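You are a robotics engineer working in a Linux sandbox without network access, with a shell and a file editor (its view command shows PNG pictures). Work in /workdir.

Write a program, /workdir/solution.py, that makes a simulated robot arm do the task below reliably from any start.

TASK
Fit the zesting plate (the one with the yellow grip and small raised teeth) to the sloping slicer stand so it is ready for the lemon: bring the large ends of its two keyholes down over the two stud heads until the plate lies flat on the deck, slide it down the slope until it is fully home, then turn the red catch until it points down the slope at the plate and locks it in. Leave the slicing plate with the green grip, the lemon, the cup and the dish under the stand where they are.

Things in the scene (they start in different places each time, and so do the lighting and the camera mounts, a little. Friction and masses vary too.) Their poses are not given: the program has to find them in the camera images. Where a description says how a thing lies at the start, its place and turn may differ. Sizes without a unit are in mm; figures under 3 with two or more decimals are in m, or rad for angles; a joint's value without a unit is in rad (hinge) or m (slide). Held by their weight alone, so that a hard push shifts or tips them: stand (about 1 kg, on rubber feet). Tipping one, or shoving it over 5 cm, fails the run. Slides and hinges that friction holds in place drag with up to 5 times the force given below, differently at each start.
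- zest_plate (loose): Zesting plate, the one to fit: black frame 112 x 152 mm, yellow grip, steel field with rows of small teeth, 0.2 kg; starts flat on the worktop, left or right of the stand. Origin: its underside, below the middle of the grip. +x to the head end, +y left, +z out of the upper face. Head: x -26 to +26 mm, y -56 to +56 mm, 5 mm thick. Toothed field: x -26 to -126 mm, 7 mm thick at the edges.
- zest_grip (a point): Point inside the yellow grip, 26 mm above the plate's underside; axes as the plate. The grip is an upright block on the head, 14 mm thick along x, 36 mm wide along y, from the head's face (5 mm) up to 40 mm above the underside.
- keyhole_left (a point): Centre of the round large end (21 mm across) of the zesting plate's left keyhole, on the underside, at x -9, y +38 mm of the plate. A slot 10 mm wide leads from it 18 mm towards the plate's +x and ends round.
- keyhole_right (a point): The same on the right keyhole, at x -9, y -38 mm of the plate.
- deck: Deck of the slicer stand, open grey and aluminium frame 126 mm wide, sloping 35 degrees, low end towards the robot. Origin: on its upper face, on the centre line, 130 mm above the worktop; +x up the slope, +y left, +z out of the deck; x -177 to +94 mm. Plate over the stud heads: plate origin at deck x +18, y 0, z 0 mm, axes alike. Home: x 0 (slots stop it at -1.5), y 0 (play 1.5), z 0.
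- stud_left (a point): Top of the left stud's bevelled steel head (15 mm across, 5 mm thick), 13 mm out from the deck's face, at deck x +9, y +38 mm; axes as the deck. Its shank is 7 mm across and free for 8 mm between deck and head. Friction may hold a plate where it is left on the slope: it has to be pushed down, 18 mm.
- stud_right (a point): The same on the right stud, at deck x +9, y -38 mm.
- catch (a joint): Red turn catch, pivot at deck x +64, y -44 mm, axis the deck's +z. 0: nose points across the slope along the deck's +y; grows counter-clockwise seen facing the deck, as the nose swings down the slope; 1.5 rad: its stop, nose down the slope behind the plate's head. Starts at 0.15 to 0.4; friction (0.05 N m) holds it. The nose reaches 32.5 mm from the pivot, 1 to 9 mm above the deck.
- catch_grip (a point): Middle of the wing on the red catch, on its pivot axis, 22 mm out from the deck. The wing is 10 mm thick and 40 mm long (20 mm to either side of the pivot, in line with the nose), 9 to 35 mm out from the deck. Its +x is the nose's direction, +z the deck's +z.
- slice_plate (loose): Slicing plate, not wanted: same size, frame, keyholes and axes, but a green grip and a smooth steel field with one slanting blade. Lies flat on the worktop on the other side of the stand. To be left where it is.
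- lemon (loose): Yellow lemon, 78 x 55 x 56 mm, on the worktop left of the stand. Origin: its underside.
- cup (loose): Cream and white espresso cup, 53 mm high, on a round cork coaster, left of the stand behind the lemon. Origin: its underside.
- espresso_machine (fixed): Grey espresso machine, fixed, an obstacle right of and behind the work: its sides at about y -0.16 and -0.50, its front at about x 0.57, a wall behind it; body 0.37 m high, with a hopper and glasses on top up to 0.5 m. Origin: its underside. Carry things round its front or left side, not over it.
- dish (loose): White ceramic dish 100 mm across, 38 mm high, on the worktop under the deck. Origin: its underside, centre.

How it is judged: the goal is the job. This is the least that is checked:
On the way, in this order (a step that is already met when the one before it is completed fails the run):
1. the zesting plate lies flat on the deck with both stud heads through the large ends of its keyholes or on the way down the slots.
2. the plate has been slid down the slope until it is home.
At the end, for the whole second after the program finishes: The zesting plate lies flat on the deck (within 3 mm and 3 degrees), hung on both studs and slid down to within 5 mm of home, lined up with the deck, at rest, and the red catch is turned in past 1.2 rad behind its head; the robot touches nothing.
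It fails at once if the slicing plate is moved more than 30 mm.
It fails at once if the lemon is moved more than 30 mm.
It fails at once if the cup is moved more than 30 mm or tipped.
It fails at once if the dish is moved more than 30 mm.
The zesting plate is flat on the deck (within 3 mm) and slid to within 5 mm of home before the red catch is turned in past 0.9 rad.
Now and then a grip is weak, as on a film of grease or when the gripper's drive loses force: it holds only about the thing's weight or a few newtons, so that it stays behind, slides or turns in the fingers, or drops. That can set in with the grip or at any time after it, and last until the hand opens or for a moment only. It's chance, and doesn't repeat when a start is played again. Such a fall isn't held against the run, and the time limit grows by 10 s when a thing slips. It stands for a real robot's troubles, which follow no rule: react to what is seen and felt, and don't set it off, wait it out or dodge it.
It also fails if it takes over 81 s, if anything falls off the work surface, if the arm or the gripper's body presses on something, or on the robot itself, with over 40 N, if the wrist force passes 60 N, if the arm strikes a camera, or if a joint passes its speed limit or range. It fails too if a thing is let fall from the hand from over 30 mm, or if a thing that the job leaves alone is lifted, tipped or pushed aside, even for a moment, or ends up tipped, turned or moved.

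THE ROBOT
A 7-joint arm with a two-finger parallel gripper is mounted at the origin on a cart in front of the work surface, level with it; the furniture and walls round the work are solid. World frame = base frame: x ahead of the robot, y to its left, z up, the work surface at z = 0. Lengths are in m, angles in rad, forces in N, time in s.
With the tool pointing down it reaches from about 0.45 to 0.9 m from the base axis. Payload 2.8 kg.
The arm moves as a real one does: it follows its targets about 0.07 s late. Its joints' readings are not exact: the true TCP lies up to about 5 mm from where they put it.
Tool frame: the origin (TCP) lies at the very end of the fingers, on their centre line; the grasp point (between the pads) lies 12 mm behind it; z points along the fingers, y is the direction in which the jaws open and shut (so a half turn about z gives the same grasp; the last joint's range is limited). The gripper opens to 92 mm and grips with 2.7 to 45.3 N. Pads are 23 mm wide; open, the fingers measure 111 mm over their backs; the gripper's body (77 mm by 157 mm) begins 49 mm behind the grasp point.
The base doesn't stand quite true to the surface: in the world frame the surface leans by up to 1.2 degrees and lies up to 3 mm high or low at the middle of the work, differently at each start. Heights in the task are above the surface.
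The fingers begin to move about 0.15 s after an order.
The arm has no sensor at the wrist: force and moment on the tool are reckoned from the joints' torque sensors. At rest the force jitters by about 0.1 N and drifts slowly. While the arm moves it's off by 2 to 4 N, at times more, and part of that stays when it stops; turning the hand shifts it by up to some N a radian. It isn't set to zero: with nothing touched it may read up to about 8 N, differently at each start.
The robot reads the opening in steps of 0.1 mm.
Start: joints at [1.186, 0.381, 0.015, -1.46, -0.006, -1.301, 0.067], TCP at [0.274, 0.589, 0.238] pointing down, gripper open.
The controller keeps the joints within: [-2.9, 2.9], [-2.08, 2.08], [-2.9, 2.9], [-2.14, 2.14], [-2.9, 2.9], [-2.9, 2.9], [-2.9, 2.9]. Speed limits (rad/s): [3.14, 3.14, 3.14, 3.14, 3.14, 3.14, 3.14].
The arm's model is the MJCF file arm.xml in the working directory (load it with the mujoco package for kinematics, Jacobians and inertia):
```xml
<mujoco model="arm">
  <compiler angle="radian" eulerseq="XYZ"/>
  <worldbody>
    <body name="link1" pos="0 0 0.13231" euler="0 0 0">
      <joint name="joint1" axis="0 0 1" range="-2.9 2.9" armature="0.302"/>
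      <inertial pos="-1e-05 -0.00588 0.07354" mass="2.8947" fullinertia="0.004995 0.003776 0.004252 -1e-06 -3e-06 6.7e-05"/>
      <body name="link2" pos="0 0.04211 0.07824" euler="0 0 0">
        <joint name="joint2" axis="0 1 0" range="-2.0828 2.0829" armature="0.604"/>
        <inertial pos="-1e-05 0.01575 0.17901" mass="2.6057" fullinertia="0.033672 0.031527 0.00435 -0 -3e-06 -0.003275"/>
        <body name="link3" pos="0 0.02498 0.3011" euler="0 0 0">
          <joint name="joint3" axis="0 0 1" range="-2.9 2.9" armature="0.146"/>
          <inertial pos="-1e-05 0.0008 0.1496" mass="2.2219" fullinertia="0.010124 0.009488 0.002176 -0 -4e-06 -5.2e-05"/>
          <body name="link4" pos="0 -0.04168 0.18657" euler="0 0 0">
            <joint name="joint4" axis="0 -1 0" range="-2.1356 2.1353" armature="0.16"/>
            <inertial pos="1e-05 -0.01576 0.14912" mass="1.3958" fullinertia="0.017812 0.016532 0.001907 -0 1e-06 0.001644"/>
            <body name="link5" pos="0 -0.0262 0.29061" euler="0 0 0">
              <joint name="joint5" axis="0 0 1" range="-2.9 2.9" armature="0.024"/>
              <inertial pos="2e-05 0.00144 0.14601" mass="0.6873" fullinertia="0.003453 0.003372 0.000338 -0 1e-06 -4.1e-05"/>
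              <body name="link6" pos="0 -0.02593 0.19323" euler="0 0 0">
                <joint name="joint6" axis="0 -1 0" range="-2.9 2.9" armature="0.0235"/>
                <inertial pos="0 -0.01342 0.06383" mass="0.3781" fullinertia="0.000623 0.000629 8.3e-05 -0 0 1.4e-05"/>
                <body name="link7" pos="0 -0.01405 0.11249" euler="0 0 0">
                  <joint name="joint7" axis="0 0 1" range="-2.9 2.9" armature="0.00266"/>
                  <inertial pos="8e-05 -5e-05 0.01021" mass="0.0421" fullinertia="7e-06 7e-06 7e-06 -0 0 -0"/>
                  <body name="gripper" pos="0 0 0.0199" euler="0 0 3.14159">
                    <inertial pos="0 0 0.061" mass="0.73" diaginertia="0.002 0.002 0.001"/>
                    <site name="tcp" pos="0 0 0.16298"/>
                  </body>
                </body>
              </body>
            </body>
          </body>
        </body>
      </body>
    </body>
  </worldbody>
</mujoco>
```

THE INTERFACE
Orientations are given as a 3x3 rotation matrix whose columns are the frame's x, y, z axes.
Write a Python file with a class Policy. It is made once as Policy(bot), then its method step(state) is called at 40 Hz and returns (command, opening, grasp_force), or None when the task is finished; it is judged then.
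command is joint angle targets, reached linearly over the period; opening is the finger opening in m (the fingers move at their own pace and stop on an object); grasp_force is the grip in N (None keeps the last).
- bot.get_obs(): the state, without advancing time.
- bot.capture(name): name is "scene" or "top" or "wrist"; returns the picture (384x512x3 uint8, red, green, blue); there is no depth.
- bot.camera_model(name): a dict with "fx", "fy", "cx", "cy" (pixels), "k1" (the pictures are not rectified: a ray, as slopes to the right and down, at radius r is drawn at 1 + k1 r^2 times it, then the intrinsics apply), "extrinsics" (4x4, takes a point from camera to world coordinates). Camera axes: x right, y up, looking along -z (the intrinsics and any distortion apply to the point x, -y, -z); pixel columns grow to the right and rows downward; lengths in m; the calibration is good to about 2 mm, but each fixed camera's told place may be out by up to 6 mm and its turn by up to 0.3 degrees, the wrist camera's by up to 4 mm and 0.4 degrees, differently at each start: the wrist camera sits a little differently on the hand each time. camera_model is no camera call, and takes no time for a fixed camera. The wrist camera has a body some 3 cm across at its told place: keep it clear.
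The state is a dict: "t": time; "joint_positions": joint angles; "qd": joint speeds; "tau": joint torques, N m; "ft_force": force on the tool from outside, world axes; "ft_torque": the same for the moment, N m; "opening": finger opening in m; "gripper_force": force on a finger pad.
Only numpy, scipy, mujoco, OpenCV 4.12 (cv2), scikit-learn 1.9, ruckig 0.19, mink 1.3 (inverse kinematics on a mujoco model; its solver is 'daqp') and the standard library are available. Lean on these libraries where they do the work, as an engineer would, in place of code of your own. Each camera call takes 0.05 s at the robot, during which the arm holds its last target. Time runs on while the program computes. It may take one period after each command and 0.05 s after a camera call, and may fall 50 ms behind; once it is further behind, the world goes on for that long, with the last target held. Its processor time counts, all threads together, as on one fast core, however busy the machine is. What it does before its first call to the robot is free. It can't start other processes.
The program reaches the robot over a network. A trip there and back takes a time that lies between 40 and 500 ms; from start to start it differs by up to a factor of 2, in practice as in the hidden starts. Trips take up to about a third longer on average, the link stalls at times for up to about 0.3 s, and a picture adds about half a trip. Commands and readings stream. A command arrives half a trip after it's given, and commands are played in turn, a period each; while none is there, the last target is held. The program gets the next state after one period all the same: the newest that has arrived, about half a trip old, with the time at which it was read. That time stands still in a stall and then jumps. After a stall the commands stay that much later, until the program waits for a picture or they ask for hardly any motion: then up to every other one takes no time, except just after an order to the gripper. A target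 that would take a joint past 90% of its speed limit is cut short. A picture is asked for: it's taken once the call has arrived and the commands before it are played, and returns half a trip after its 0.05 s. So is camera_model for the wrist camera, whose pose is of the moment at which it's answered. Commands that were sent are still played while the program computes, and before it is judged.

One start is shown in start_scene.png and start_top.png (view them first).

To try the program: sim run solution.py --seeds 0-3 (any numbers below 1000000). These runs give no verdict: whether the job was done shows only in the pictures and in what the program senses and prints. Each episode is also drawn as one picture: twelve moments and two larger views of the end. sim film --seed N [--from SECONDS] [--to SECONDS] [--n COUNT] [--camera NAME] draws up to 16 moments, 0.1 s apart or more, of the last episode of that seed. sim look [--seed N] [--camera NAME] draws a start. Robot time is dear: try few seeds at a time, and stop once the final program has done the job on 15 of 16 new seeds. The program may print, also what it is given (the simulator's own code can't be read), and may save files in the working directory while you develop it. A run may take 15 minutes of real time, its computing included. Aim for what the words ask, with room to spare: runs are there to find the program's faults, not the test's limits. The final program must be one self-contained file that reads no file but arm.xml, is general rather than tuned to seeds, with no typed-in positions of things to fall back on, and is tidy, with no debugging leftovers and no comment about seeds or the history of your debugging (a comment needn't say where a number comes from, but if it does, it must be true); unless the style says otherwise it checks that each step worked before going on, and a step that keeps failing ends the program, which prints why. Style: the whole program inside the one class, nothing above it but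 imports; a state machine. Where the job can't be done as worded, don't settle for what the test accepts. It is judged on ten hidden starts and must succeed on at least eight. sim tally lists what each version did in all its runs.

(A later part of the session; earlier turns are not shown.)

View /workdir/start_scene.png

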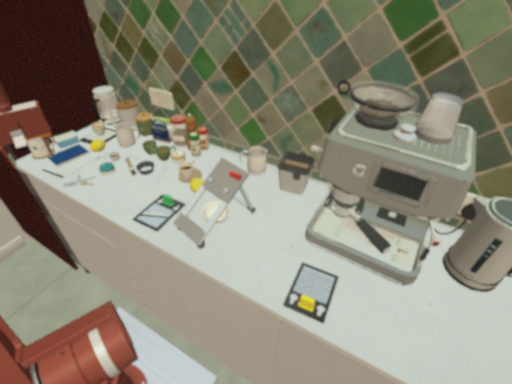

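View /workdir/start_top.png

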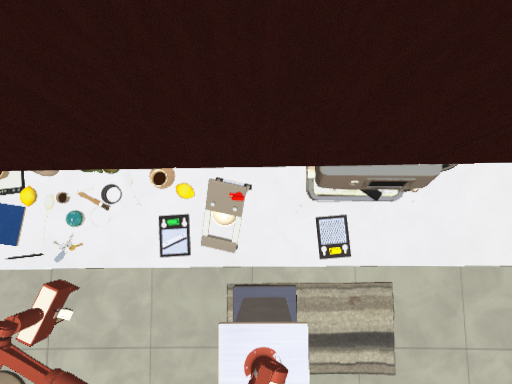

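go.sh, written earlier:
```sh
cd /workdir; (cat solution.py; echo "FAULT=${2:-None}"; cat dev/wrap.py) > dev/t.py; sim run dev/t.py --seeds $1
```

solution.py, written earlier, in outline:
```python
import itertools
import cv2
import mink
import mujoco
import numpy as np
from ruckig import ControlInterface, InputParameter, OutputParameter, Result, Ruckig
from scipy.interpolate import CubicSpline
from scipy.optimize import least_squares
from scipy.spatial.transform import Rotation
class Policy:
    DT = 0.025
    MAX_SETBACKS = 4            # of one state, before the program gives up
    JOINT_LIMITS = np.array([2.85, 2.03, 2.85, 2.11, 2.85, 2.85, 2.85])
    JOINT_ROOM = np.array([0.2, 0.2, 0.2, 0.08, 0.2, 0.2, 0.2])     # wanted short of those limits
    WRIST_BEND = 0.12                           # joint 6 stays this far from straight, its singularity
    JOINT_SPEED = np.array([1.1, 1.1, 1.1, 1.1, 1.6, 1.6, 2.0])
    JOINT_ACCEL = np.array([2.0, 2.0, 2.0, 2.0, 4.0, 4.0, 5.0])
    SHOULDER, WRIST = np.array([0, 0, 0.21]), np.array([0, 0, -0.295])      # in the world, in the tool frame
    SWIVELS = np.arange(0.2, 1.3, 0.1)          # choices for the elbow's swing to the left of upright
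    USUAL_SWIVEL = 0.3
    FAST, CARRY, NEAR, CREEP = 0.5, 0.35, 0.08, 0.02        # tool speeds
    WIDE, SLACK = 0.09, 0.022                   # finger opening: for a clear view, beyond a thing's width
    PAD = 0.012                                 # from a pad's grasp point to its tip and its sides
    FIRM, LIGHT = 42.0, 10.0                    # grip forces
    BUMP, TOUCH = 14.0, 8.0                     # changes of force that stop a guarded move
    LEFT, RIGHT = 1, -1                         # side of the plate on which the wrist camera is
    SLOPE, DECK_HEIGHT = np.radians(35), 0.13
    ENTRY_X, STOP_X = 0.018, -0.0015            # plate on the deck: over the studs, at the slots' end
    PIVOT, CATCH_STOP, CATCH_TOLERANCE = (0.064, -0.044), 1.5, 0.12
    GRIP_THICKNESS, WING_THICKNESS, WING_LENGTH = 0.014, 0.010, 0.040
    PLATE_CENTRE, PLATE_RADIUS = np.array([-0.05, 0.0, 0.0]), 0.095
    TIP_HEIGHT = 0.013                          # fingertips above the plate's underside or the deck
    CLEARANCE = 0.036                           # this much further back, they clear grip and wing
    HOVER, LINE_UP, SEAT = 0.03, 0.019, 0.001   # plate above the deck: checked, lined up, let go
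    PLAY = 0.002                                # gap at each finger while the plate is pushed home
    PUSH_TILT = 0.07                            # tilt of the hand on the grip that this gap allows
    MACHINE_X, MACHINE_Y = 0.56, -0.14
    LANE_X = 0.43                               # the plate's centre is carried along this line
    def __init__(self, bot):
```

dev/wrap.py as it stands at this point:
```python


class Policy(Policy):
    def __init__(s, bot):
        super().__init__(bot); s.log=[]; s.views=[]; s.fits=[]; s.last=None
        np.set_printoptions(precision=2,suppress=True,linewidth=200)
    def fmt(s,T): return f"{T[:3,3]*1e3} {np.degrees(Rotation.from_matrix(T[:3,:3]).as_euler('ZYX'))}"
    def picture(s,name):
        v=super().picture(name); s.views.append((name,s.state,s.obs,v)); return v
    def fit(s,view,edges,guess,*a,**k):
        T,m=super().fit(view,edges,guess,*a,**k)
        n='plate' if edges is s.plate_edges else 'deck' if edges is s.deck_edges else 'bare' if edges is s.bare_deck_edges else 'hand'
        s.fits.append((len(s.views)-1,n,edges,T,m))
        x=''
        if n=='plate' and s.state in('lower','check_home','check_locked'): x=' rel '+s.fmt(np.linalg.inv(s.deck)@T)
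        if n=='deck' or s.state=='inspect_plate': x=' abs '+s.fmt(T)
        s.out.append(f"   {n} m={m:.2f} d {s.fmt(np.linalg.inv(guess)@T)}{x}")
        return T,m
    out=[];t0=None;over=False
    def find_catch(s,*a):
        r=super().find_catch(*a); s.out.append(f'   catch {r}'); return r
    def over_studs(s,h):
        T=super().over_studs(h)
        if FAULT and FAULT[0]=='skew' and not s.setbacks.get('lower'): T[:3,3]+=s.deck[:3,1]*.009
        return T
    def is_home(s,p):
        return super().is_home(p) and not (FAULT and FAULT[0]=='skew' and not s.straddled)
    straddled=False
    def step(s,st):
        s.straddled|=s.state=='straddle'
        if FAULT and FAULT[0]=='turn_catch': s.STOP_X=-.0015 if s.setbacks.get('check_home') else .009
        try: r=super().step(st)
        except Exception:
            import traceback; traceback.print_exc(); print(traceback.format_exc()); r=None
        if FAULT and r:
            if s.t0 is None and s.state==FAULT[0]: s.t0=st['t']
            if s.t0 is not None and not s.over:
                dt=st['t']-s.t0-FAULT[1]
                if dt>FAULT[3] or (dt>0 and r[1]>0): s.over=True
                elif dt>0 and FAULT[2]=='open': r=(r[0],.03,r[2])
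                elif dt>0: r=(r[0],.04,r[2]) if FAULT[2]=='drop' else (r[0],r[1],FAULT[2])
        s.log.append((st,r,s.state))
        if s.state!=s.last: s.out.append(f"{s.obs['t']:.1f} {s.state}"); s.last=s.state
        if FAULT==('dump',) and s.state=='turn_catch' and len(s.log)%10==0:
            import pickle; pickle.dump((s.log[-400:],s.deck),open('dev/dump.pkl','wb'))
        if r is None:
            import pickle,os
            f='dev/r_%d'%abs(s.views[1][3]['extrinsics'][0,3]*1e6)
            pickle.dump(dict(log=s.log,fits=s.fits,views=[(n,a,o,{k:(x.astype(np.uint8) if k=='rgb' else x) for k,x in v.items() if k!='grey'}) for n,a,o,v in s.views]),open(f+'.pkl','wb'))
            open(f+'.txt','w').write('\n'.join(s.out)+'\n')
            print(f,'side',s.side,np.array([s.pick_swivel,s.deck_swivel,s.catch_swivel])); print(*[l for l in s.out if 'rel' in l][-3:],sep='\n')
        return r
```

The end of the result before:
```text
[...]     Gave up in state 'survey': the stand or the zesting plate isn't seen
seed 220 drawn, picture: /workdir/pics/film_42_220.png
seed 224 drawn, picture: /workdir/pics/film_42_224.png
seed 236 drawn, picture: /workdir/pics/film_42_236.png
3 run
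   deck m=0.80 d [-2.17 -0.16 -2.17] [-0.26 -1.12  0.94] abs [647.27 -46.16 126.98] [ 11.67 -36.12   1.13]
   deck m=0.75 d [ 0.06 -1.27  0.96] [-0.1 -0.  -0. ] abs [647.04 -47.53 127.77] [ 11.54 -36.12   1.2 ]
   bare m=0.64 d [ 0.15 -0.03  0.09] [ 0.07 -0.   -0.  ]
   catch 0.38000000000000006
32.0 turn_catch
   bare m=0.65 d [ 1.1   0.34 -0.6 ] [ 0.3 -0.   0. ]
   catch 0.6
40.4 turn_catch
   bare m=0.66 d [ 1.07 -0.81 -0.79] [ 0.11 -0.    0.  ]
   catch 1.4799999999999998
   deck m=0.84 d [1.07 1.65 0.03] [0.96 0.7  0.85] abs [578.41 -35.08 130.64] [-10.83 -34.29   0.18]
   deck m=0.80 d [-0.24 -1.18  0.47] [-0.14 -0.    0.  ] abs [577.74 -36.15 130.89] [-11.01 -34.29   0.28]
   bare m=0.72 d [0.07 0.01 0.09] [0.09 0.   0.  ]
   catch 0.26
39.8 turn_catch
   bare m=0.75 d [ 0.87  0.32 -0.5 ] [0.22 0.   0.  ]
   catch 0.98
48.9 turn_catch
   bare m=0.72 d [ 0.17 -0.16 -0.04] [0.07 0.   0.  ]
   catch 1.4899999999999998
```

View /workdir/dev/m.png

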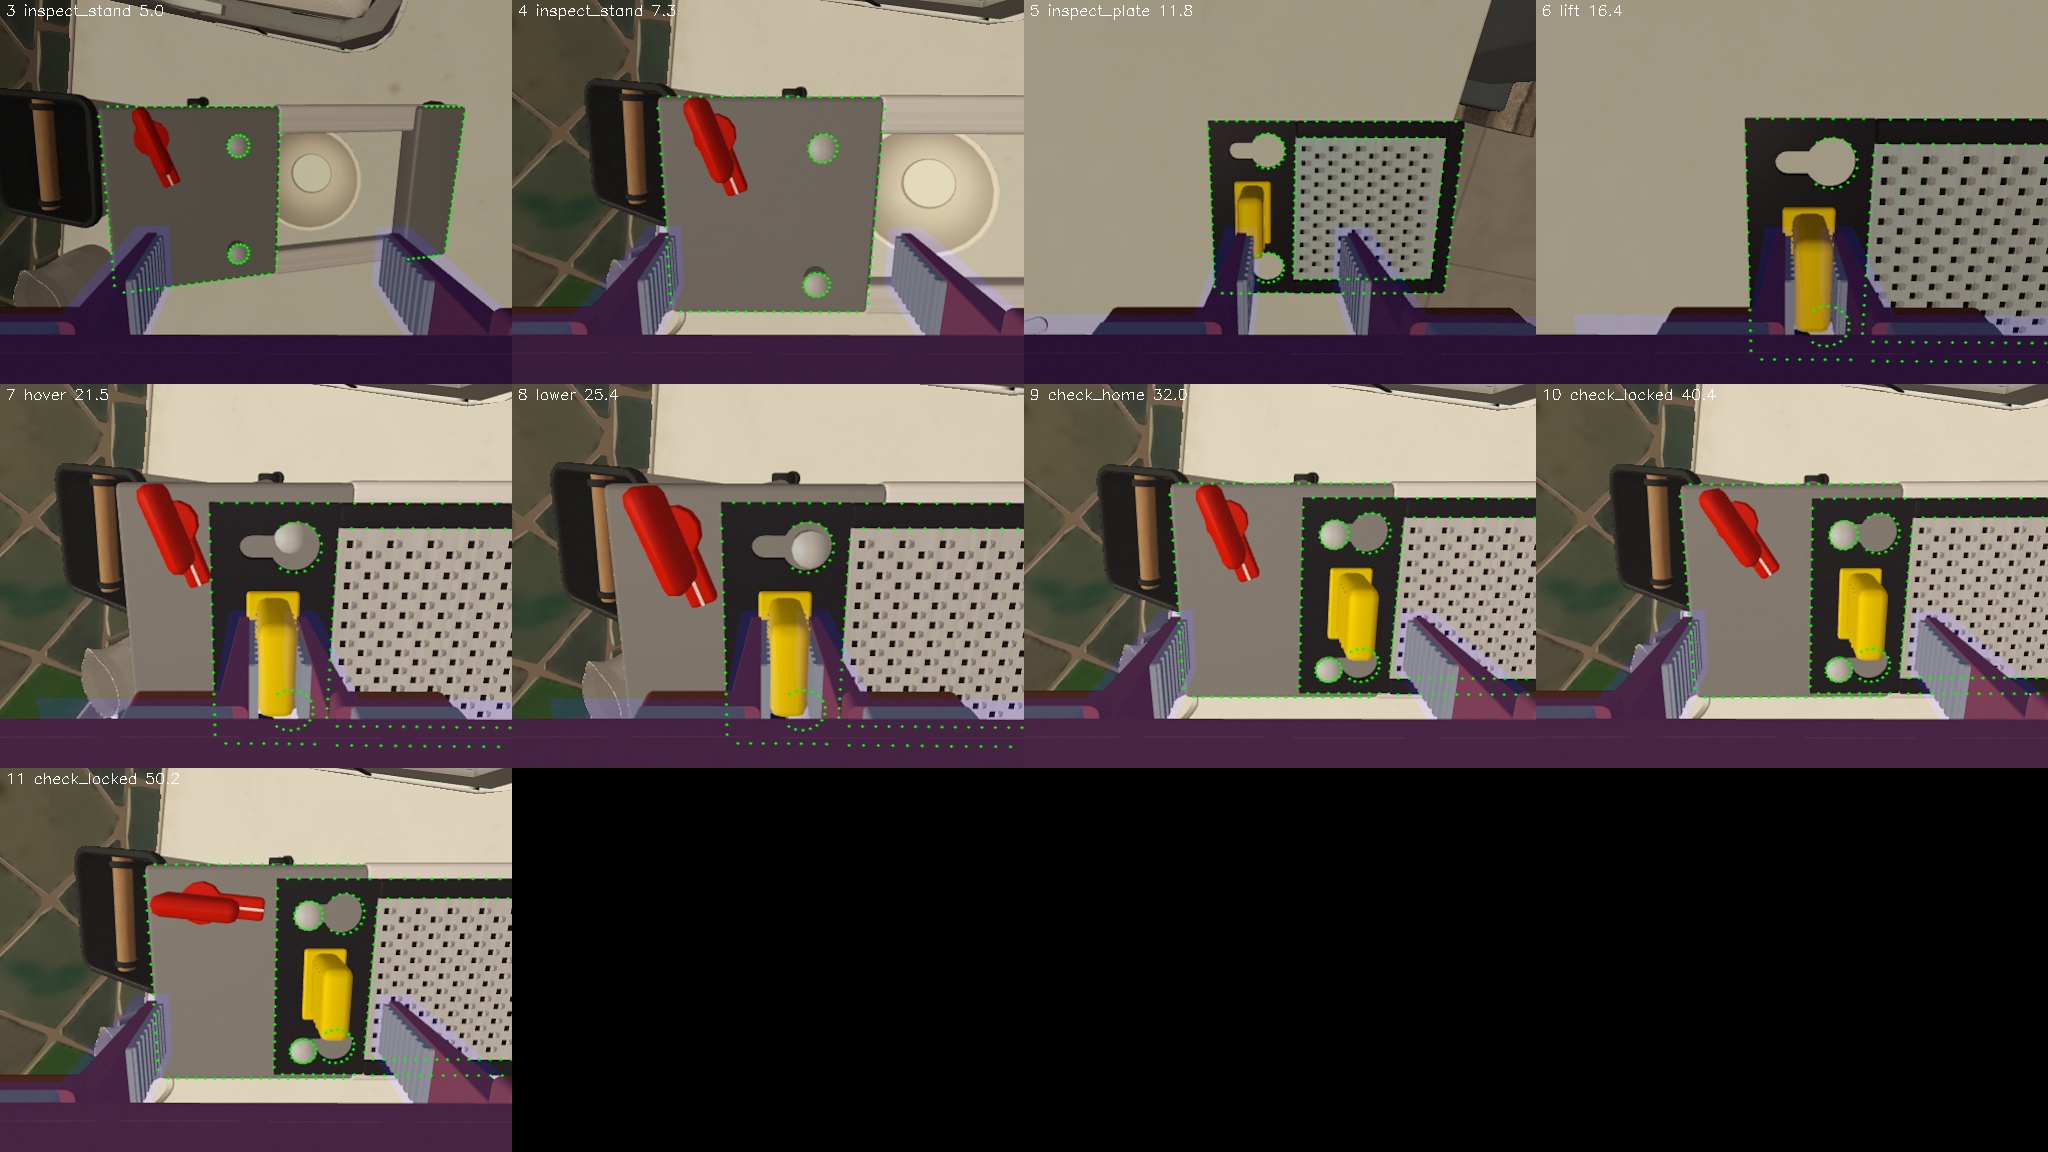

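```bash
cd /workdir; sed -i 's/s.catch_swivel/s.view_swivel/' dev/wrap.py; cat > dev/sv.py <<'E'
import sys,pickle,glob;sys.path.insert(0,'.')
from solution import *
np.set_printoptions(precision=3,suppress=True,linewidth=200)
for f in sorted(glob.glob('dev/r_*.pkl')+glob.glob('dev/old/r_*.pkl')):
    D=pickle.load(open(f,'rb'));p=Policy(None);vs=[]
    for i in(1,2):
        v=D['views'][i][3];v['rgb']=v['rgb'].astype(np.float32);v['grey']=v['rgb'][...,1].copy();vs.append(v)
    sr=p.search;sc=[]
    def S(*a,**k):
        r=sr(*a,**k);sc.append((round(float(r[1]),2),r[0]));return r
    p.search=S
    T=[x for x in D['fits'] if x[1]=='deck']
    d=p.find_stand(vs);s=sorted(sc,key=lambda x:-x[0]);good=[x[0] for x in s if T and np.linalg.norm(x[1][:3,3]-T[0][3][:3,3])<.02];bad=[x[0] for x in s if x[0] not in good]
    sc.clear();P=p.find_plate(vs[:1],[np.eye(4)])
    print(f,good,bad[:3],None if d is None or not T else np.r_[(d-T[0][3])[:2,3],p.heading(d)-p.heading(T[0][3])],sorted([x[0] for x in sc])[::-1][:2])
    if not T:
        cv2.imwrite('dev/m.png',np.hstack([cv2.resize(v['rgb'][110:290,140:380,::-1],None,fx=4,fy=4,interpolation=cv2.INTER_CUBIC) for v in vs]))
        print([(x[0],x[1][:3,3]) for x in s],[x[0] for x in sc])
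E
python dev/sv.py
```

View /workdir/dev/m.png

```text
dev/old/r_439685.pkl [0.24, 0.22] [0.2] [-0.002 -0.006  0.034] [0.92, 0.17]
dev/old/r_459099.pkl [0.5, 0.48] [0.21, 0.17] [ 0.001 -0.004 -0.002] [0.93, 0.2]
dev/old/r_459696.pkl [0.54, 0.52] [0.18, 0.17] [-0.004 -0.     0.022] [0.96, 0.13]
dev/old/r_462960.pkl [0.76, 0.74] [0.21, 0.18] [-0.008 -0.008  0.02 ] [0.98, 0.14]
dev/old/r_469205.pkl [0.51, 0.5] [0.19, 0.14, 0.13] [-0.003 -0.008  0.015] [0.93, 0.14]
dev/old/r_469946.pkl [0.63, 0.61] [0.21, 0.18, 0.16] [-0.004 -0.009  0.037] [0.95, 0.14]
dev/old/r_471798.pkl [0.4, 0.36] [0.18, 0.16, 0.11] [-0.    -0.008  0.03 ] [0.8, 0.08]
dev/old/r_472369.pkl [0.29, 0.26] [0.19, 0.18] [ 0.    -0.005  0.012] [0.94, 0.17]
dev/old/r_477683.pkl [0.32, 0.31] [0.17, 0.15, 0.15] [ 0.007 -0.002  0.054] [0.98, 0.12]
dev/old/r_482177.pkl [0.45, 0.44] [0.19] [-0.002 -0.009  0.008] [0.92, 0.11]
dev/old/r_483888.pkl [0.27] [0.16, 0.14, 0.14] [ 0.002 -0.003  0.046] [0.94, 0.15]
dev/old/r_488279.pkl [0.43, 0.42] [0.19, 0.15] [ 0.006 -0.003  0.011] [0.96, 0.17]
dev/old/r_497274.pkl [0.43, 0.43] [0.18, 0.13, 0.13] [ 0.006 -0.005 -0.014] [0.98, 0.16]
dev/old/r_500526.pkl [0.34, 0.33] [0.16, 0.11] [-0.003 -0.005  0.012] [0.92, 0.18]
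dev/old/r_502005.pkl [0.57, 0.55] [0.13, 0.13, 0.11] [ 0.003 -0.004  0.001] [0.94, 0.13]
dev/old/r_505686.pkl [0.42, 0.38] [0.13, 0.12] [-0.002 -0.001  0.02 ] [0.92, 0.14]
dev/old/r_514621.pkl [0.4, 0.38] [0.16, 0.13, 0.13] [ 0.006 -0.005  0.014] [0.87, 0.1]
dev/old/r_515248.pkl [0.38, 0.37] [0.16] [-0.002 -0.003 -0.005] [0.96, 0.15]
dev/old/r_520292.pkl [0.43, 0.43] [0.13, 0.13] [-0.004 -0.001 -0.019] [0.95, 0.16]
dev/r_478367.pkl [] [0.17, 0.15, 0.11] None [0.94, 0.13]
[(0.17, array([ 0.593, -0.424,  0.13 ])), (0.15, array([0.716, 0.375, 0.13 ])), (0.11, array([ 0.633, -0.031,  0.13 ]))] [0.13, 0.94]
dev/r_480481.pkl [0.43] [0.19, 0.12] [ 0.    -0.008  0.006] [0.94, 0.12]
dev/r_484241.pkl [0.59, 0.59] [0.17, 0.15, 0.13] [-0.005 -0.001 -0.02 ] [0.9, 0.14]
[ WARN:0@2.578] global loadsave.cpp:1063 imwrite_ Unsupported depth image for selected encoder is fallbacked to CV_8U.
```

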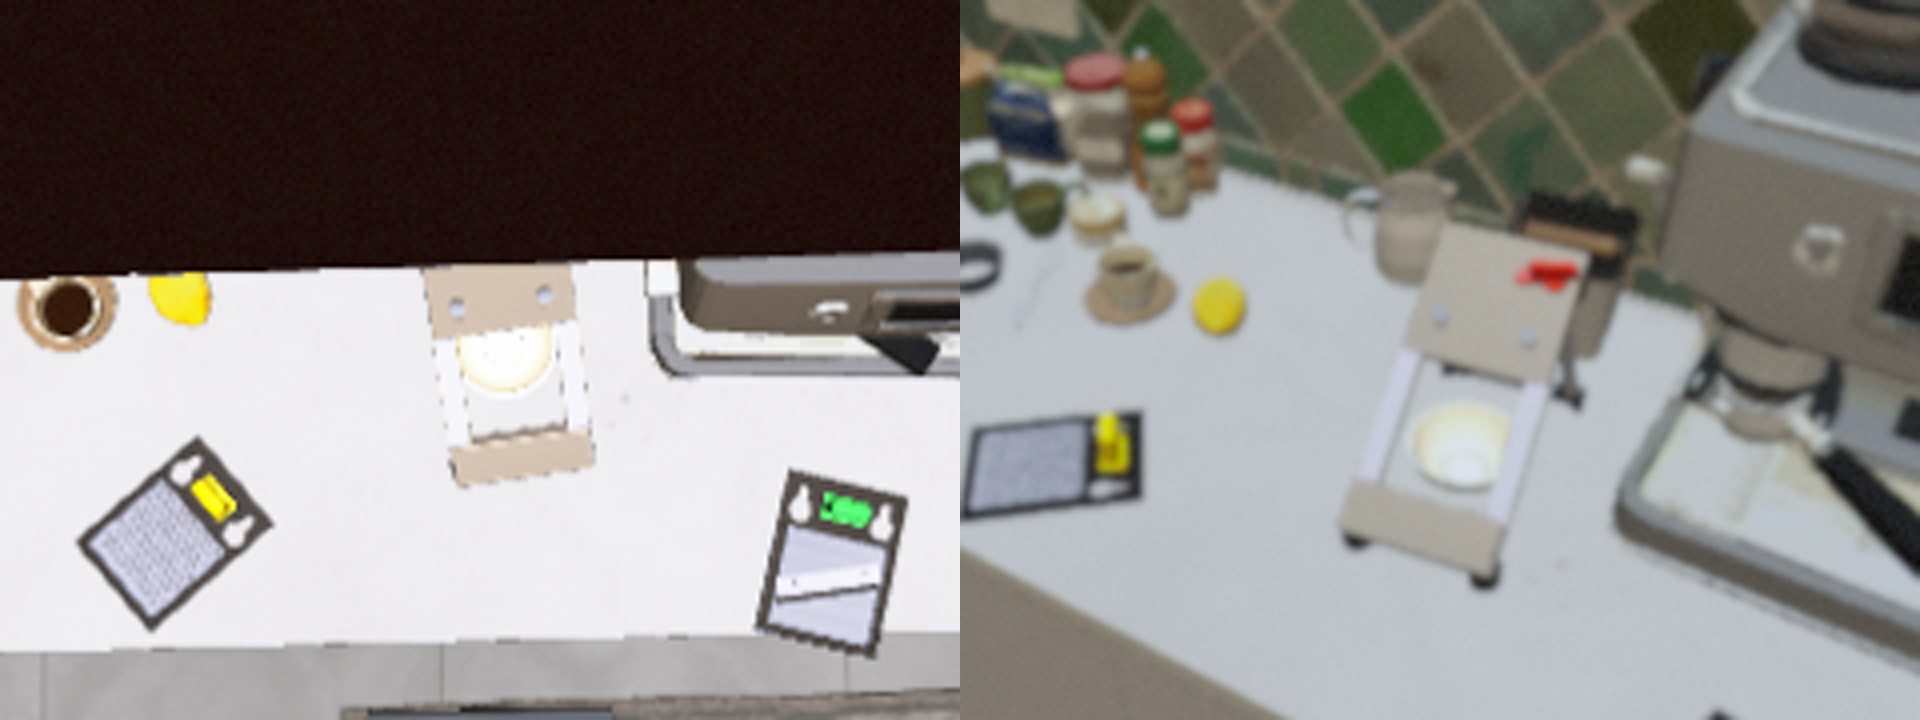

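```bash
cd /workdir; cat > dev/sv2.py <<'E'
import sys,pickle,glob;sys.path.insert(0,'.')
from solution import *
np.set_printoptions(precision=2,suppress=True,linewidth=200)
S=[]
for f in sorted(glob.glob('dev/r_*.pkl')+glob.glob('dev/old/r_*.pkl')):
    D=pickle.load(open(f,'rb'));vs=[]
    for i in(1,2):
        v=D['views'][i][3];v['rgb']=v['rgb'].astype(np.float32);v['grey']=v['rgb'][...,1].copy();vs.append(v)
    T=[x for x in D['fits'] if x[1]=='deck']
    S.append((vs,T[0][3] if T else Policy.pose(.645,-.015,.13,yaw=.17)))
def mk(kind,tau):
    class P(Policy):
      def search(self, views, edges, guess, span, yaws, step=0.004, axes=np.eye(4)):
        points = edges[::3, 0]
        across = np.cross(edges[::3, 2] - points, [0, 0, step * 1000])
        probes = np.vstack([points + across, points - across])
        grid = np.arange(-span, span + step / 2, step)
        shifts = np.array([x * axes[:3, 0] + y * axes[:3, 1] for x in grid for y in grid])
        turned = np.array([self.delta(np.r_[0, 0, 0, yaw * axes[:3, 2]]) @ guess for yaw in yaws])
        turned[:, :3, 3] = guess[:3, 3]
        world = np.array([self.apply(pose, probes) for pose in turned])[:, None] + shifts[:, None]
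        score = 0.0
        for view in views:
            uv=self.project(view,world);L=np.log(view['rgb']+20)
            c=np.stack([self.sample(L[...,k].copy(),uv) for k in range(3)]);a,b=np.split(c,2,axis=-1)
            if kind=='g':s=np.tanh((a-b)[1]/tau)
            if kind=='sum':s=np.tanh((a-b).mean(0)/tau)
            if kind=='max':s=np.tanh((a-b).max(0)/tau)
            if kind=='uni':
                m=np.median(b,axis=-1,keepdims=True);s=np.tanh(np.linalg.norm(a-m,axis=0)/tau)-np.tanh(np.linalg.norm(b-m,axis=0)/tau)
            score=score+s.mean(-1)/len(views)
        turn, shift = np.unravel_index(score.argmax(), score.shape)
        r=self.pose(*shifts[shift]) @ turned[turn], score.max();self.sc.append(r);return r
    return P(None)
for kind,tau in(('g',.1),('sum',.1),('sum',.05),('max',.1),('uni',.15),('uni',.3)):
    p=mk(kind,tau);G=[];B=[];E=[]
    for vs,T in S:
        p.sc=[];p.find_stand(vs);ok=[np.linalg.norm(x[0][:2,3]-T[:2,3])<.03 for x in p.sc]
        g=max([x for x,o in zip(p.sc,ok) if o],key=lambda x:x[1],default=(T,0));G.append(g[1]);E.append([*np.abs(g[0]-T)[:2,3]*1e3,abs(p.heading(g[0])-p.heading(T))*57]);B.append(max([x[1] for x,o in zip(p.sc,ok) if not o],default=0))
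    print(kind,tau,'good',np.sort(G)[:5],'bad',np.sort(B)[-4:],'gap',np.sort(np.array(G)-B)[:4],'err',np.max(E,0))
E
python dev/sv2.py
```

```text
g 0.1 good [0.27 0.5  0.53 0.53 0.56] bad [0.34 0.34 0.35 0.36] gap [-0.03  0.2   0.2   0.25] err [ 7.75 15.61  3.05]
sum 0.1 good [0.29 0.52 0.53 0.53 0.55] bad [0.32 0.32 0.33 0.35] gap [0.03 0.21 0.22 0.27] err [ 7.75 15.61  3.08]
sum 0.05 good [0.33 0.54 0.56 0.57 0.59] bad [0.38 0.38 0.38 0.41] gap [0.01 0.22 0.23 0.24] err [ 7.75 15.61  3.08]
max 0.1 good [0.46 0.58 0.58 0.59 0.6 ] bad [0.45 0.46 0.46 0.47] gap [0.04 0.14 0.17 0.17] err [ 7.75 15.61  3.69]
uni 0.15 good [0.45 0.47 0.49 0.54 0.58] bad [0.16 0.16 0.17 0.18] gap [0.3  0.32 0.34 0.37] err [ 9.3  15.61  3.72]
uni 0.3 good [0.45 0.46 0.5  0.51 0.55] bad [0.16 0.17 0.18 0.18] gap [0.26 0.32 0.33 0.34] err [ 8.24 15.61  3.72]
```

```bash
cd /workdir && cat -n solution.py | sed -n 1,480p
```

```bash
cd /workdir && cat -n solution.py | sed -n 480,960p
```

```bash
cd /workdir && cat dev/sv2.py dev/ed.py dev/go.sh dev/wrap.py; ls dev dev/old | head -120
```

```text
     1	import itertools
     2	
     3	import cv2
     4	import mink
     5	import mujoco
     6	import numpy as np
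     7	from ruckig import ControlInterface, InputParameter, OutputParameter, Result, Ruckig
     8	from scipy.interpolate import CubicSpline
     9	from scipy.optimize import least_squares
    10	from scipy.spatial.transform import Rotation
    11	
    12	
    13	class Policy:
    14	    """Hangs the zesting plate on the slicer stand and locks it with the catch.
    15	
    16	    A state machine: each state_* method is a generator that yields once per control period and
    17	    returns the name of the next state. The fixed cameras give rough poses; the wrist camera makes
    18	    them exact, by fitting edge models. Poses are 4x4 matrices. Lengths are in m, except in the
    19	    edge and shape models, which are written in mm.
    20	    """
    21	
    22	    DT = 0.025
    23	    MAX_SETBACKS = 4            # of one state, before the program gives up
    24	
    25	    # Arm and gripper
    26	    JOINT_LIMITS = np.array([2.85, 2.03, 2.85, 2.11, 2.85, 2.85, 2.85])
    27	    JOINT_ROOM = np.array([0.2, 0.2, 0.2, 0.08, 0.2, 0.2, 0.2])     # wanted short of those limits
    28	    WRIST_BEND = 0.12                           # joint 6 stays this far from straight, its singularity
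    29	    JOINT_SPEED = np.array([1.1, 1.1, 1.1, 1.1, 1.6, 1.6, 2.0])
    30	    JOINT_ACCEL = np.array([2.0, 2.0, 2.0, 2.0, 4.0, 4.0, 5.0])
    31	    SHOULDER, WRIST = np.array([0, 0, 0.21]), np.array([0, 0, -0.295])      # in the world, in the tool frame
    32	    SWIVELS = np.arange(0.2, 1.3, 0.1)          # choices for the elbow's swing to the left of upright
    33	    USUAL_SWIVEL = 0.3
    34	    FAST, CARRY, NEAR, CREEP = 0.5, 0.35, 0.08, 0.02        # tool speeds
    35	    WIDE, SLACK = 0.09, 0.022                   # finger opening: for a clear view, beyond a thing's width
    36	    PAD = 0.012                                 # from a pad's grasp point to its tip and its sides
    37	    FIRM, LIGHT = 42.0, 10.0                    # grip forces
    38	    BUMP, TOUCH = 14.0, 8.0                     # changes of force that stop a guarded move
    39	    LEFT, RIGHT = 1, -1                         # side of the plate on which the wrist camera is
    40	
    41	    # Stand and plate
    42	    SLOPE, DECK_HEIGHT = np.radians(35), 0.13
    43	    ENTRY_X, STOP_X = 0.018, -0.0015            # plate on the deck: over the studs, at the slots' end
    44	    PIVOT, CATCH_STOP, CATCH_TOLERANCE = (0.064, -0.044), 1.5, 0.12
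    45	    GRIP_THICKNESS, WING_THICKNESS, WING_LENGTH = 0.014, 0.010, 0.040
    46	    PLATE_CENTRE, PLATE_RADIUS = np.array([-0.05, 0.0, 0.0]), 0.095
    47	    TIP_HEIGHT = 0.013                          # fingertips above the plate's underside or the deck
    48	    CLEARANCE = 0.036                           # this much further back, they clear grip and wing
    49	    HOVER, LINE_UP, SEAT = 0.03, 0.019, 0.001   # plate above the deck: checked, lined up, let go
    50	    PLAY = 0.002                                # gap at each finger while the plate is pushed home
    51	    PUSH_TILT = 0.07                            # tilt of the hand on the grip that this gap allows
    52	
    53	    # Espresso machine: free space ends here, for things on the right of its left side
    54	    MACHINE_X, MACHINE_Y = 0.56, -0.14
    55	    LANE_X = 0.43                               # the plate's centre is carried along this line
    56	
    57	    def __init__(self, bot):
    58	        cv2.setNumThreads(1)
    59	        self.bot = bot
    60	        self.arm = mink.Configuration(mujoco.MjModel.from_xml_path("arm.xml"))
    61	        self.tool_task = mink.FrameTask("tcp", "site", position_cost=1.0, orientation_cost=0.3)
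    62	        self.elbow_task = mink.FrameTask("link4", "body", position_cost=0.005, orientation_cost=0.0)
    63	        self.build_models()
    64	
    65	        self.obs = None
    66	        self.q, self.opening, self.force = None, self.WIDE, self.LIGHT      # the command
    67	        self.lens = self.mount = None           # wrist camera: intrinsics, pose on the hand
    68	        self.deck = self.plate = None           # poses in the world
    69	        self.start = None                       # where the plate first lay: that side is free
    70	        self.held = self.held_width = None      # plate in the tool frame, opening while it's held
    71	        self.side = self.pick_swivel = self.deck_swivel = self.view_swivel = None
    72	        self.catch_angle = self.catch_goal = None
    73	        self.state = "survey"
    74	        self.setbacks = {}
    75	        self.periods = self.run()
    76	
    77	    def step(self, state):
    78	        self.obs = state
    79	        if self.q is None:
    80	            self.q = np.array(state["joint_positions"])
    81	        try:
    82	            next(self.periods)
    83	        except StopIteration:
    84	            return None
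    85	        except RuntimeError as error:
    86	            print(f"Gave up in state '{self.state}': {error}")
    87	            return None
    88	        return self.q.copy(), self.opening, self.force
    89	
    90	    def run(self):
    91	        while self.state != "done":
    92	            self.state = yield from getattr(self, "state_" + self.state)()
    93	
    94	    def setback(self, why, next_state):
    95	        """Counts a failure of the present state and names the state that deals with it."""
    96	        self.setbacks[self.state] = self.setbacks.get(self.state, 0) + 1
    97	        if self.setbacks[self.state] >= self.MAX_SETBACKS:
    98	            raise RuntimeError(why)
    99	        print(f"{self.obs['t']:.1f} s, {self.state}: {why}; next: {next_state}")
   100	        return next_state
   101	
   102	    # ------------------------------------------------------------------ states
   103	
   104	    def state_survey(self):
   105	        """Calibrates the wrist camera, and finds stand and plate roughly in the fixed cameras."""
   106	        yield
   107	        if not self.calibrate_wrist():
   108	            return self.setback("the fingers aren't made out in the wrist picture", "survey")
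   109	        views = [self.picture("top"), self.picture("scene")]
   110	        self.deck = self.find_stand(views)
   111	        self.plate = self.find_plate(views[:1], [np.eye(4)])
   112	        if self.plate is None:
   113	            self.plate = self.find_plate(views[1:], [np.eye(4)])
   114	        if self.deck is None or self.plate is None:
   115	            return self.setback("the stand or the zesting plate isn't seen", "survey")
   116	        return "inspect_stand"
   117	
   118	    def state_inspect_stand(self):
   119	        """Measures the deck: its tilt from afar, then its place from where the hand will work."""
   120	        self.opening = self.WIDE
   121	        self.plan_work()
   122	        overview = self.deck @ self.pose(pitch=0.26) @ self.hand(-0.012, 0, 0.11, self.RIGHT)
   123	        yield from self.travel(overview, self.view_swivel)
   124	        view = yield from self.look(ignore=self.plate)
   125	        guess, _ = self.search([view], self.deck_edges, self.deck, 0.02, np.radians(range(-6, 7, 2)))
   126	        deck, match = self.fit(view, self.deck_edges, guess, 0.01, 0.03, reach=12)
   127	        if match < 0.5:
   128	            return self.setback("the stand isn't made out in the wrist picture", "inspect_stand")
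   129	        self.deck = deck
   130	
   131	        self.plan_work()
   132	        yield from self.move(self.deck_view(), self.view_swivel, self.FAST)
   133	        view = yield from self.look(ignore=self.plate)
   134	        deck, match = self.fit(view, self.deck_edges, self.deck, 0.003, 0.001)
   135	        if match < 0.4:
   136	            return self.setback("the deck isn't made out from close by", "inspect_stand")
   137	        self.deck = deck
   138	        return "inspect_plate"
   139	
   140	    def state_inspect_plate(self):
   141	        """Measures the plate from above."""
   142	        self.opening = self.GRIP_THICKNESS + self.SLACK
   143	        self.plan_work()
   144	        yield from self.travel(self.plate_view(self.side), self.pick_swivel)
   145	        view = yield from self.look()
   146	        guess, _ = self.search([view], self.plate_edges, self.plate, 0.024, np.radians(range(-12, 13, 2)),
   147	                               axes=self.plate)
   148	        plate, match = self.fit(view, self.plate_edges, guess, 0.01, 0.1, reach=10)
   149	        if match < 0.6:
   150	            return self.setback("the plate isn't made out in the wrist picture", "find_again")
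   151	        self.plate = plate
   152	        if self.start is None:
   153	            self.start = plate
   154	        return "check_home" if self.on_studs(plate) else "grasp"
   155	
   156	    def state_grasp(self):
   157	        """Takes the yellow grip by its two broad faces."""
   158	        grasp = self.plate @ self.hand(0, 0, self.TIP_HEIGHT, self.side)
   159	        if not (yield from self.reach_round(grasp, self.pick_swivel)):
   160	            yield from self.let_go()
   161	            return self.setback("the fingers met something above the grip", "inspect_plate")
   162	        if not (yield from self.grip(self.GRIP_THICKNESS)):
   163	            yield from self.let_go()
   164	            return self.setback("the fingers didn't close firmly on the grip", "inspect_plate")
   165	        self.held_width = self.obs["opening"]
   166	        self.held = np.linalg.inv(self.tool()) @ self.plate
   167	        self.held[1, 3] = 0.0                   # closing fingers centre the grip
   168	        return "lift"
   169	
   170	    def state_lift(self):
   171	        """Raises the plate a little and checks that it came along, unmoved in the fingers."""
   172	        grasp = self.fk(self.q)
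   173	        free = yield from self.move(self.backed(grasp, 0.022), self.pick_swivel, self.NEAR, self.bump_guard())
   174	        if free and (yield from self.check_hold(0.003, 0.04)) and self.grip_is_firm():
   175	            return "carry"
   176	        yield from self.put_down(grasp)
   177	        return self.setback("the plate didn't come up firmly held", "inspect_plate")
   178	
   179	    def state_carry(self):
   180	        """Brings the plate, level, round the front of the espresso machine to the stand."""
   181	        front = self.lane_pose() @ np.linalg.inv(self.held)
   182	        legs = [(front, self.deck_swivel)]
   183	        if self.plate[2, 3] < self.DECK_HEIGHT / 2:
   184	            legs.insert(0, (self.in_lane(self.fk(self.q), front[2, 3]), self.pick_swivel))
   185	        for goal, swivel in legs:
   186	            if not (yield from self.carry_to(goal, swivel, lambda: self.grip_changed() or not self.grip_is_firm())):
   187	                return self.setback("the grip gave way", "set_down")
   188	        return "hover"
   189	
   190	    def state_hover(self):
   191	        """Tilts the plate to the slope, with its keyholes just above the studs."""
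   192	        arrived = yield from self.carry_to(self.over_studs(self.HOVER), self.deck_swivel, self.grip_changed)
   193	        if not (arrived and (yield from self.check_hold(0.02, 0.25))):
   194	            return self.setback("the plate slipped over the deck", "set_down")
   195	        return "lower"
   196	
   197	    def state_lower(self):
   198	        """Brings the large ends of the keyholes down over the stud heads."""
   199	        squeeze, bumped = self.obs["gripper_force"], self.bump_guard(self.TOUCH)
   200	
   201	        def upset():
   202	            return bumped() or abs(self.obs["gripper_force"] - squeeze) > 0.15 * self.FIRM
   203	
   204	        if (yield from self.move(self.over_studs(self.LINE_UP), self.deck_swivel, 2 * self.CREEP, upset)):
   205	            yield from self.move(self.over_studs(self.SEAT), self.deck_swivel, self.CREEP, upset)
   206	        plate = yield from self.find_in_hand()
   207	        if plate is not None and self.on_studs(plate):
   208	            return "slide"
   209	        if plate is not None and not bumped() and not self.grip_changed():
   210	            self.held = np.linalg.inv(self.tool()) @ plate
   211	            return self.setback("the plate is still above the deck", "lower")
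   212	        if plate is not None and self.on_deck(plate)[2, 3] > self.LINE_UP:
   213	            return self.setback("the plate slipped over the deck", "set_down")
   214	        yield from self.let_go()
   215	        self.plate = self.deck @ self.pose(self.ENTRY_X)
   216	        return self.setback("the plate didn't come down flat over the studs", "check_home")
   217	
   218	    def state_slide(self):
   219	        """Loosens the fingers, so that deck and slots guide the plate, and pushes it home."""
   220	        self.opening = self.GRIP_THICKNESS + 2 * self.PLAY
   221	        yield from self.hold(0.5)
   222	        yield from self.move(self.pushed_home(self.fk(self.q)), self.swivel(), self.CREEP, self.bump_guard())
   223	        yield from self.hold(0.25)
   224	        self.plate = self.deck @ self.pose(self.STOP_X)
   225	        yield from self.let_go()
   226	        return "check_home"
   227	
   228	    def state_check_home(self):
   229	        """Looks whether the plate lies flat and home, and where the catch points."""
   230	        self.opening = self.WIDE
   231	        yield from self.move(self.deck_view(), self.view_swivel, self.FAST)
   232	        view = yield from self.look()
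   233	        if not self.measure_plate_on_deck(view):
   234	            return self.setback("the plate isn't made out on the deck", "find_again")
   235	        if not (self.measure_deck_and_catch(view) and self.on_studs(self.plate)):
   236	            return self.setback("the plate isn't seen to hang on the studs", "inspect_stand")
   237	        if not self.is_home(self.plate):
   238	            return self.setback("the plate is short of home", "straddle")
   239	        return "turn_catch"
   240	
   241	    def state_straddle(self):
   242	        """Puts the fingers round the grip of a plate that hangs on the studs."""
   243	        around = self.plate @ self.hand(0, 0, self.TIP_HEIGHT + self.SEAT, self.RIGHT)
   244	        if not (yield from self.reach_round(around, self.view_swivel)):
   245	            yield from self.let_go()
   246	            return self.setback("the fingers met something above the grip", "check_home")
   247	        return "slide"
   248	
   249	    def state_turn_catch(self):
   250	        """Takes the wing on its pivot and turns it: to its stop, or halfway where room is short."""
   251	        width, lean, self.catch_goal, swivel = self.plan_turn()
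   252	        start, end = (self.catch_grasp(angle, width, lean) for angle in (self.catch_angle, self.catch_goal))
   253	        if (yield from self.reach_round(start, swivel, width)) and (yield from self.grip(width)):
   254	            pivot = self.apply(np.linalg.inv(start) @ self.deck, np.array([*self.PIVOT, 0.022]))
   255	            yield from self.move(end, swivel, self.CREEP, point=pivot, turn_speed=0.9)
   256	            yield from self.hold(0.25)
   257	        yield from self.let_go(width)
   258	        return "check_locked"
   259	
   260	    def state_check_locked(self):
   261	        """Looks, with the hand clear, whether the catch stands behind the plate's head."""
   262	        self.opening = self.WIDE
   263	        yield from self.move(self.deck_view(), self.view_swivel, self.FAST)
   264	        view = yield from self.look()
   265	        if not (self.measure_plate_on_deck(view) and self.measure_deck_and_catch(view)):
   266	            return self.setback("plate and catch aren't made out", "check_locked")
   267	        if not self.is_home(self.plate):
   268	            raise RuntimeError("the plate left home while the catch was turned")
   269	        if self.catch_angle < self.catch_goal - self.CATCH_TOLERANCE:
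   270	            return self.setback(f"the catch is only at {self.catch_angle:.2f} rad", "turn_catch")
   271	        if self.catch_goal < self.CATCH_STOP:
   272	            return "turn_catch"
   273	        x, y, z = 1000 * self.on_deck(self.plate)[:3, 3]
   274	        print(f"Locked: plate at x {x:.1f}, y {y:.1f}, z {z:.1f} mm on the deck, catch at {self.catch_angle:.2f} rad.")
   275	        return "done"
   276	
   277	    def state_set_down(self):
   278	        """Lays a plate that is badly held on the nearest free worktop, to take it afresh."""
   279	        if self.hand_is_empty():
   280	            return "find_again"
   281	        now = self.fk(self.q)
   282	        lane = self.in_lane(now, now[2, 3])
   283	        away = np.sign(self.start[1, 3] - self.deck[1, 3])
   284	        across = self.apply(lane @ self.held, self.PLATE_CENTRE)[1]
   285	        stand_corners = self.apply(self.deck, self.box((-177, -60), (-63, 63), (0,)))
   286	        gap = np.min(away * (across - stand_corners[:, 1]))
   287	        shortfall = max(self.PLATE_RADIUS + 0.03 - gap, 0.0)       # how far aside to go to clear the stand
   288	        beside = self.pose(y=away * shortfall) @ lane
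   289	        spot = np.linalg.inv(self.start) @ beside
   290	        self.plate = self.start @ self.pose(*spot[:2, 3], yaw=self.heading(spot) - self.side * np.pi / 2)
   291	        grasp = self.plate @ self.hand(0, 0, self.TIP_HEIGHT, self.side)
   292	        above = self.backed(grasp, 0.05)
   293	        _, swivel, _ = self.best_swivel([grasp, above, beside], self.swivel())
   294	        legs = [(above, swivel)]
   295	        if shortfall > 0:
   296	            legs.insert(0, (beside, swivel))
   297	        if now[0, 3] > lane[0, 3] + 0.03 and shortfall > 0:
   298	            legs.insert(0, (lane, self.swivel()))
   299	        for goal, swivel in legs:
   300	            if not (yield from self.carry_to(goal, swivel, self.hand_is_empty)):
   301	                return self.setback("the plate has fallen", "find_again")
   302	        yield from self.put_down(grasp)
   303	        return "inspect_stand" if shortfall > 0.03 else "inspect_plate"
   304	
   305	    def state_find_again(self):
   306	        """Looks from high up for a plate that has fallen, on the worktop and on the deck."""
   307	        self.opening = self.WIDE
   308	        yield from self.hold(0.3)
   309	        yield from self.move(self.pose(z=0.05) @ self.fk(self.q), self.swivel(), self.CARRY)
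   310	        across = self.fk(self.q)[1, 3]
   311	        vantage = self.pose(self.LANE_X + 0.04, across, 0.27, pitch=-0.26, roll=np.pi)
   312	        yield from self.move(vantage, self.USUAL_SWIVEL, self.FAST)
   313	        planes = [np.eye(4), self.deck]
   314	        view = yield from self.look()
   315	        plate = self.find_plate([view], planes)
   316	        if plate is None:
   317	            plate = self.find_plate([self.picture("scene"), self.picture("top")], planes)
   318	        if plate is None:
   319	            return self.setback("the zesting plate isn't seen lying anywhere", "find_again")
   320	        closer, match = self.fit(view, self.plate_edges, plate, 0.01, 0.1, reach=10)
   321	        self.plate = closer if match > 0.6 else plate
   322	        return "inspect_stand"
   323	
   324	    # ------------------------------------------------------------------ checks
   325	
   326	    def on_deck(self, pose):
   327	        """A world pose in the deck's frame."""
   328	        return np.linalg.inv(self.deck) @ pose
   329	
   330	    def on_studs(self, plate):
   331	        """Whether the plate lies flat on the deck, with the studs anywhere in its keyholes."""
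   332	        rel = self.on_deck(plate)
   333	        x, y, z = rel[:3, 3]
   334	        return -0.005 < x < self.ENTRY_X + 0.004 and abs(y) < 0.004 and abs(z) < 0.003 and self.angle(rel) < 0.06
   335	
   336	    def is_home(self, plate):
   337	        rel = self.on_deck(plate)
   338	        return self.on_studs(plate) and rel[0, 3] < 0.002 and abs(rel[2, 3]) < 0.0025
   339	
   340	    def grip_changed(self):
   341	        return abs(self.obs["opening"] - self.held_width) > 0.001
   342	
   343	    def grip_is_firm(self):
   344	        return self.obs["gripper_force"] > 0.85 * self.FIRM
   345	
   346	    def hand_is_empty(self):
   347	        return self.obs["opening"] < self.GRIP_THICKNESS / 2
   348	
   349	    def bump_guard(self, limit=BUMP):
   350	        """A test of whether the force on the tool has changed much since now."""
   351	        rest = np.array(self.obs["ft_force"])
   352	        return lambda: np.linalg.norm(self.obs["ft_force"] - rest) > limit
   353	
   354	    def find_in_hand(self):
   355	        """Looks at the plate between the fingers, where it may have sunk: its pose, or None."""
   356	        view = yield from self.look()
   357	        fits = []
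   358	        for sunk in (0.0, 0.006, 0.012, 0.018):
   359	            fits.append(self.fit(view, self.plate_edges, self.tool() @ self.pose(z=sunk) @ self.held, 0.003, 0.03))
   360	            if fits[-1][1] > 0.9:
   361	                break
   362	        plate, match = max(fits, key=lambda f: f[1])
   363	        return plate if match > 0.7 else None
   364	
   365	    def check_hold(self, max_shift, max_turn):
   366	        """Measures the plate in the hand; true if it is this near to where it was meant to be held."""
   367	        plate = yield from self.find_in_hand()
   368	        if plate is None:
   369	            return False
   370	        self.held = np.linalg.inv(self.tool()) @ plate
   371	        slip = self.held @ self.hand(0, 0, self.TIP_HEIGHT, self.side)
   372	        return np.linalg.norm(slip[:3, 3]) < max_shift and self.angle(slip) < max_turn and not self.grip_changed()
   373	
   374	    def measure_plate_on_deck(self, view):
   375	        """Updates the plate's pose; true if it is made out."""
   376	        guess, _ = self.search([view], self.plate_edges, self.plate, 0.028, [0.0], axes=self.deck)
   377	        plate, match = self.fit(view, self.plate_edges, guess, 0.005, 0.03)
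   378	        if match < 0.6:
   379	            return False
   380	        self.plate = plate
   381	        return True
   382	
   383	    def measure_deck_and_catch(self, view):
   384	        """Updates the deck's pose and the catch's angle, with the plate on; true if both are made out."""
   385	        deck, match = self.fit(view, self.bare_deck_edges, self.deck, 0.003, 0.001)
   386	        angle = self.find_catch(view, deck)
   387	        if match < 0.4 or angle is None:
   388	            return False
   389	        self.deck, self.catch_angle = deck, angle
   390	        return True
   391	
   392	    # ------------------------------------------------------------------ planning
   393	
   394	    def hand(self, x, y, z, side, turn=0.0):
   395	        """Tool pose in a thing's frame: pointing down its z axis, the jaws along its x axis."""
   396	        return self.pose(x, y, z, yaw=side * np.pi / 2 + turn, roll=np.pi)
   397	
   398	    def backed(self, tool, distance):
   399	        return tool @ self.pose(z=-distance)
   400	
   401	    def levelled(self, pose, share=1.0):
   402	        """The pose turned on the spot by a share of its tilt, so that its z axis is nearer plumb."""
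   403	        tilt = Rotation.align_vectors([0, 0, np.sign(pose[2, 2])], pose[:3, 2])[0].as_rotvec()
   404	        turned = self.delta(np.r_[0, 0, 0, share * tilt]) @ pose
   405	        turned[:3, 3] = pose[:3, 3]
   406	        return turned
   407	
   408	    def deck_view(self):
   409	        return self.deck @ self.hand(0.03, 0, 0.055, self.RIGHT)
   410	
   411	    def plate_view(self, side):
   412	        view = self.levelled(self.plate, 0.5) @ self.hand(-0.025, 0, 0.085, side)
   413	        view[0, 3] -= self.overreach(view)
   414	        return view
   415	
   416	    def over_studs(self, height):
   417	        """Tool pose that holds the plate at this height over the deck, keyholes over the studs."""
   418	        return self.deck @ self.pose(self.ENTRY_X, 0, height) @ np.linalg.inv(self.held)
   419	
   420	    def in_lane(self, tool, height):
   421	        """A tool pose made plumb and moved to this height, with the held plate's centre over the lane."""
   422	        tool = self.levelled(tool)
   423	        tool[0, 3] += self.LANE_X - self.apply(tool @ self.held, self.PLATE_CENTRE)[0]
   424	        tool[2, 3] = height
   425	        return tool
   426	
   427	    def catch_grasp(self, angle, width, lean):
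   428	        """Tool pose on the wing, taken by its faces or by its ends, the hand leaning to the left."""
   429	        turn = angle if width == self.WING_THICKNESS else angle - np.pi / 2
   430	        height = self.TIP_HEIGHT + self.PAD * (1 + np.sin(lean))
   431	        pads = self.deck @ self.hand(*self.PIVOT, height, self.RIGHT, turn) @ self.pose(pitch=lean)
   432	        return pads @ self.pose(z=self.PAD)
   433	
   434	    def pushed_home(self, tool):
   435	        """The tool pose once it has pushed the plate home. The hand rises a little from the slope's
   436	        angle as it goes, which keeps the wrist from coming too near the base."""
   437	        local = self.on_deck(tool)
   438	        pushed = self.pose(pitch=self.PUSH_TILT) @ local
   439	        pushed[:3, 3] = self.STOP_X - self.PLAY, *local[1:3, 3]
   440	        return self.deck @ pushed
   441	
   442	    def fitting_poses(self, side):
   443	        """The corners of the space in which the hand works on the deck."""
   444	        seated = self.deck @ self.hand(self.ENTRY_X, 0, self.TIP_HEIGHT, side)
   445	        return [self.backed(tool, back) for tool in (seated, self.pushed_home(seated)) for back in (0, self.CLEARANCE)]
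   446	
   447	    def lane_pose(self):
   448	        """The plate level and in line with the stand, just clear above the deck's lower part."""
   449	        yaw = self.heading(self.deck)
   450	        ahead = (self.LANE_X - self.deck[0, 3]) / np.cos(yaw)
   451	        height = max((ahead + self.PLATE_RADIUS) * np.tan(self.SLOPE), -0.06) + 0.04
   452	        return self.pose(*self.deck[:3, 3], yaw=yaw) @ self.pose(*([ahead, 0, height] - self.PLATE_CENTRE))
   453	
   454	    def overreach(self, tool):
   455	        """How far the gripper's body or the camera reaches into the espresso machine's space."""
   456	        points = self.apply(tool, self.hand_outline)
   457	        return np.max(np.minimum(points[:, 0] - self.MACHINE_X, self.MACHINE_Y - points[:, 1]), initial=0.0)
   458	
   459	    def best_swivel(self, poses, preferred):
   460	        """(cost, swivel, joint 7) for the elbow that reaches all poses best; cost is inf if none does."""
   461	        azimuth = np.arctan2(poses[0][1, 3], poses[0][0, 3])
   462	        q = np.array([azimuth + 0.4, 0.4, -0.5, -1.9, 0, -0.7, 0])
   463	        best = (np.inf, preferred, 0.0)
   464	        for swivel in self.SWIVELS:
   465	            found = [q]
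   466	            for pose in poses:
   467	                found.append(self.ik(pose, swivel, found[-1]))
   468	            q = found[1]
   469	            found = np.array(found[1:])
   470	            found[:, 6] += self.wrap(q[6]) - q[6]
   471	            margins = self.JOINT_LIMITS - np.abs(found).max(axis=0)
   472	            margins[5] = np.min(-found[:, 5]) - self.WRIST_BEND
   473	            cost = abs(swivel - preferred) + 20 * np.maximum(self.JOINT_ROOM - margins, 0).sum()
   474	            if margins.min() > 0 and cost < best[0]:
   475	                best = (cost, swivel, found[0, 6])
   476	        return best
   477	
   478	    def plan_work(self):
   479	        """Chooses which way round the hand takes the plate, and the elbow for each phase."""
   480	        viewing = [self.deck_view(), *self.fitting_poses(self.RIGHT)]
```

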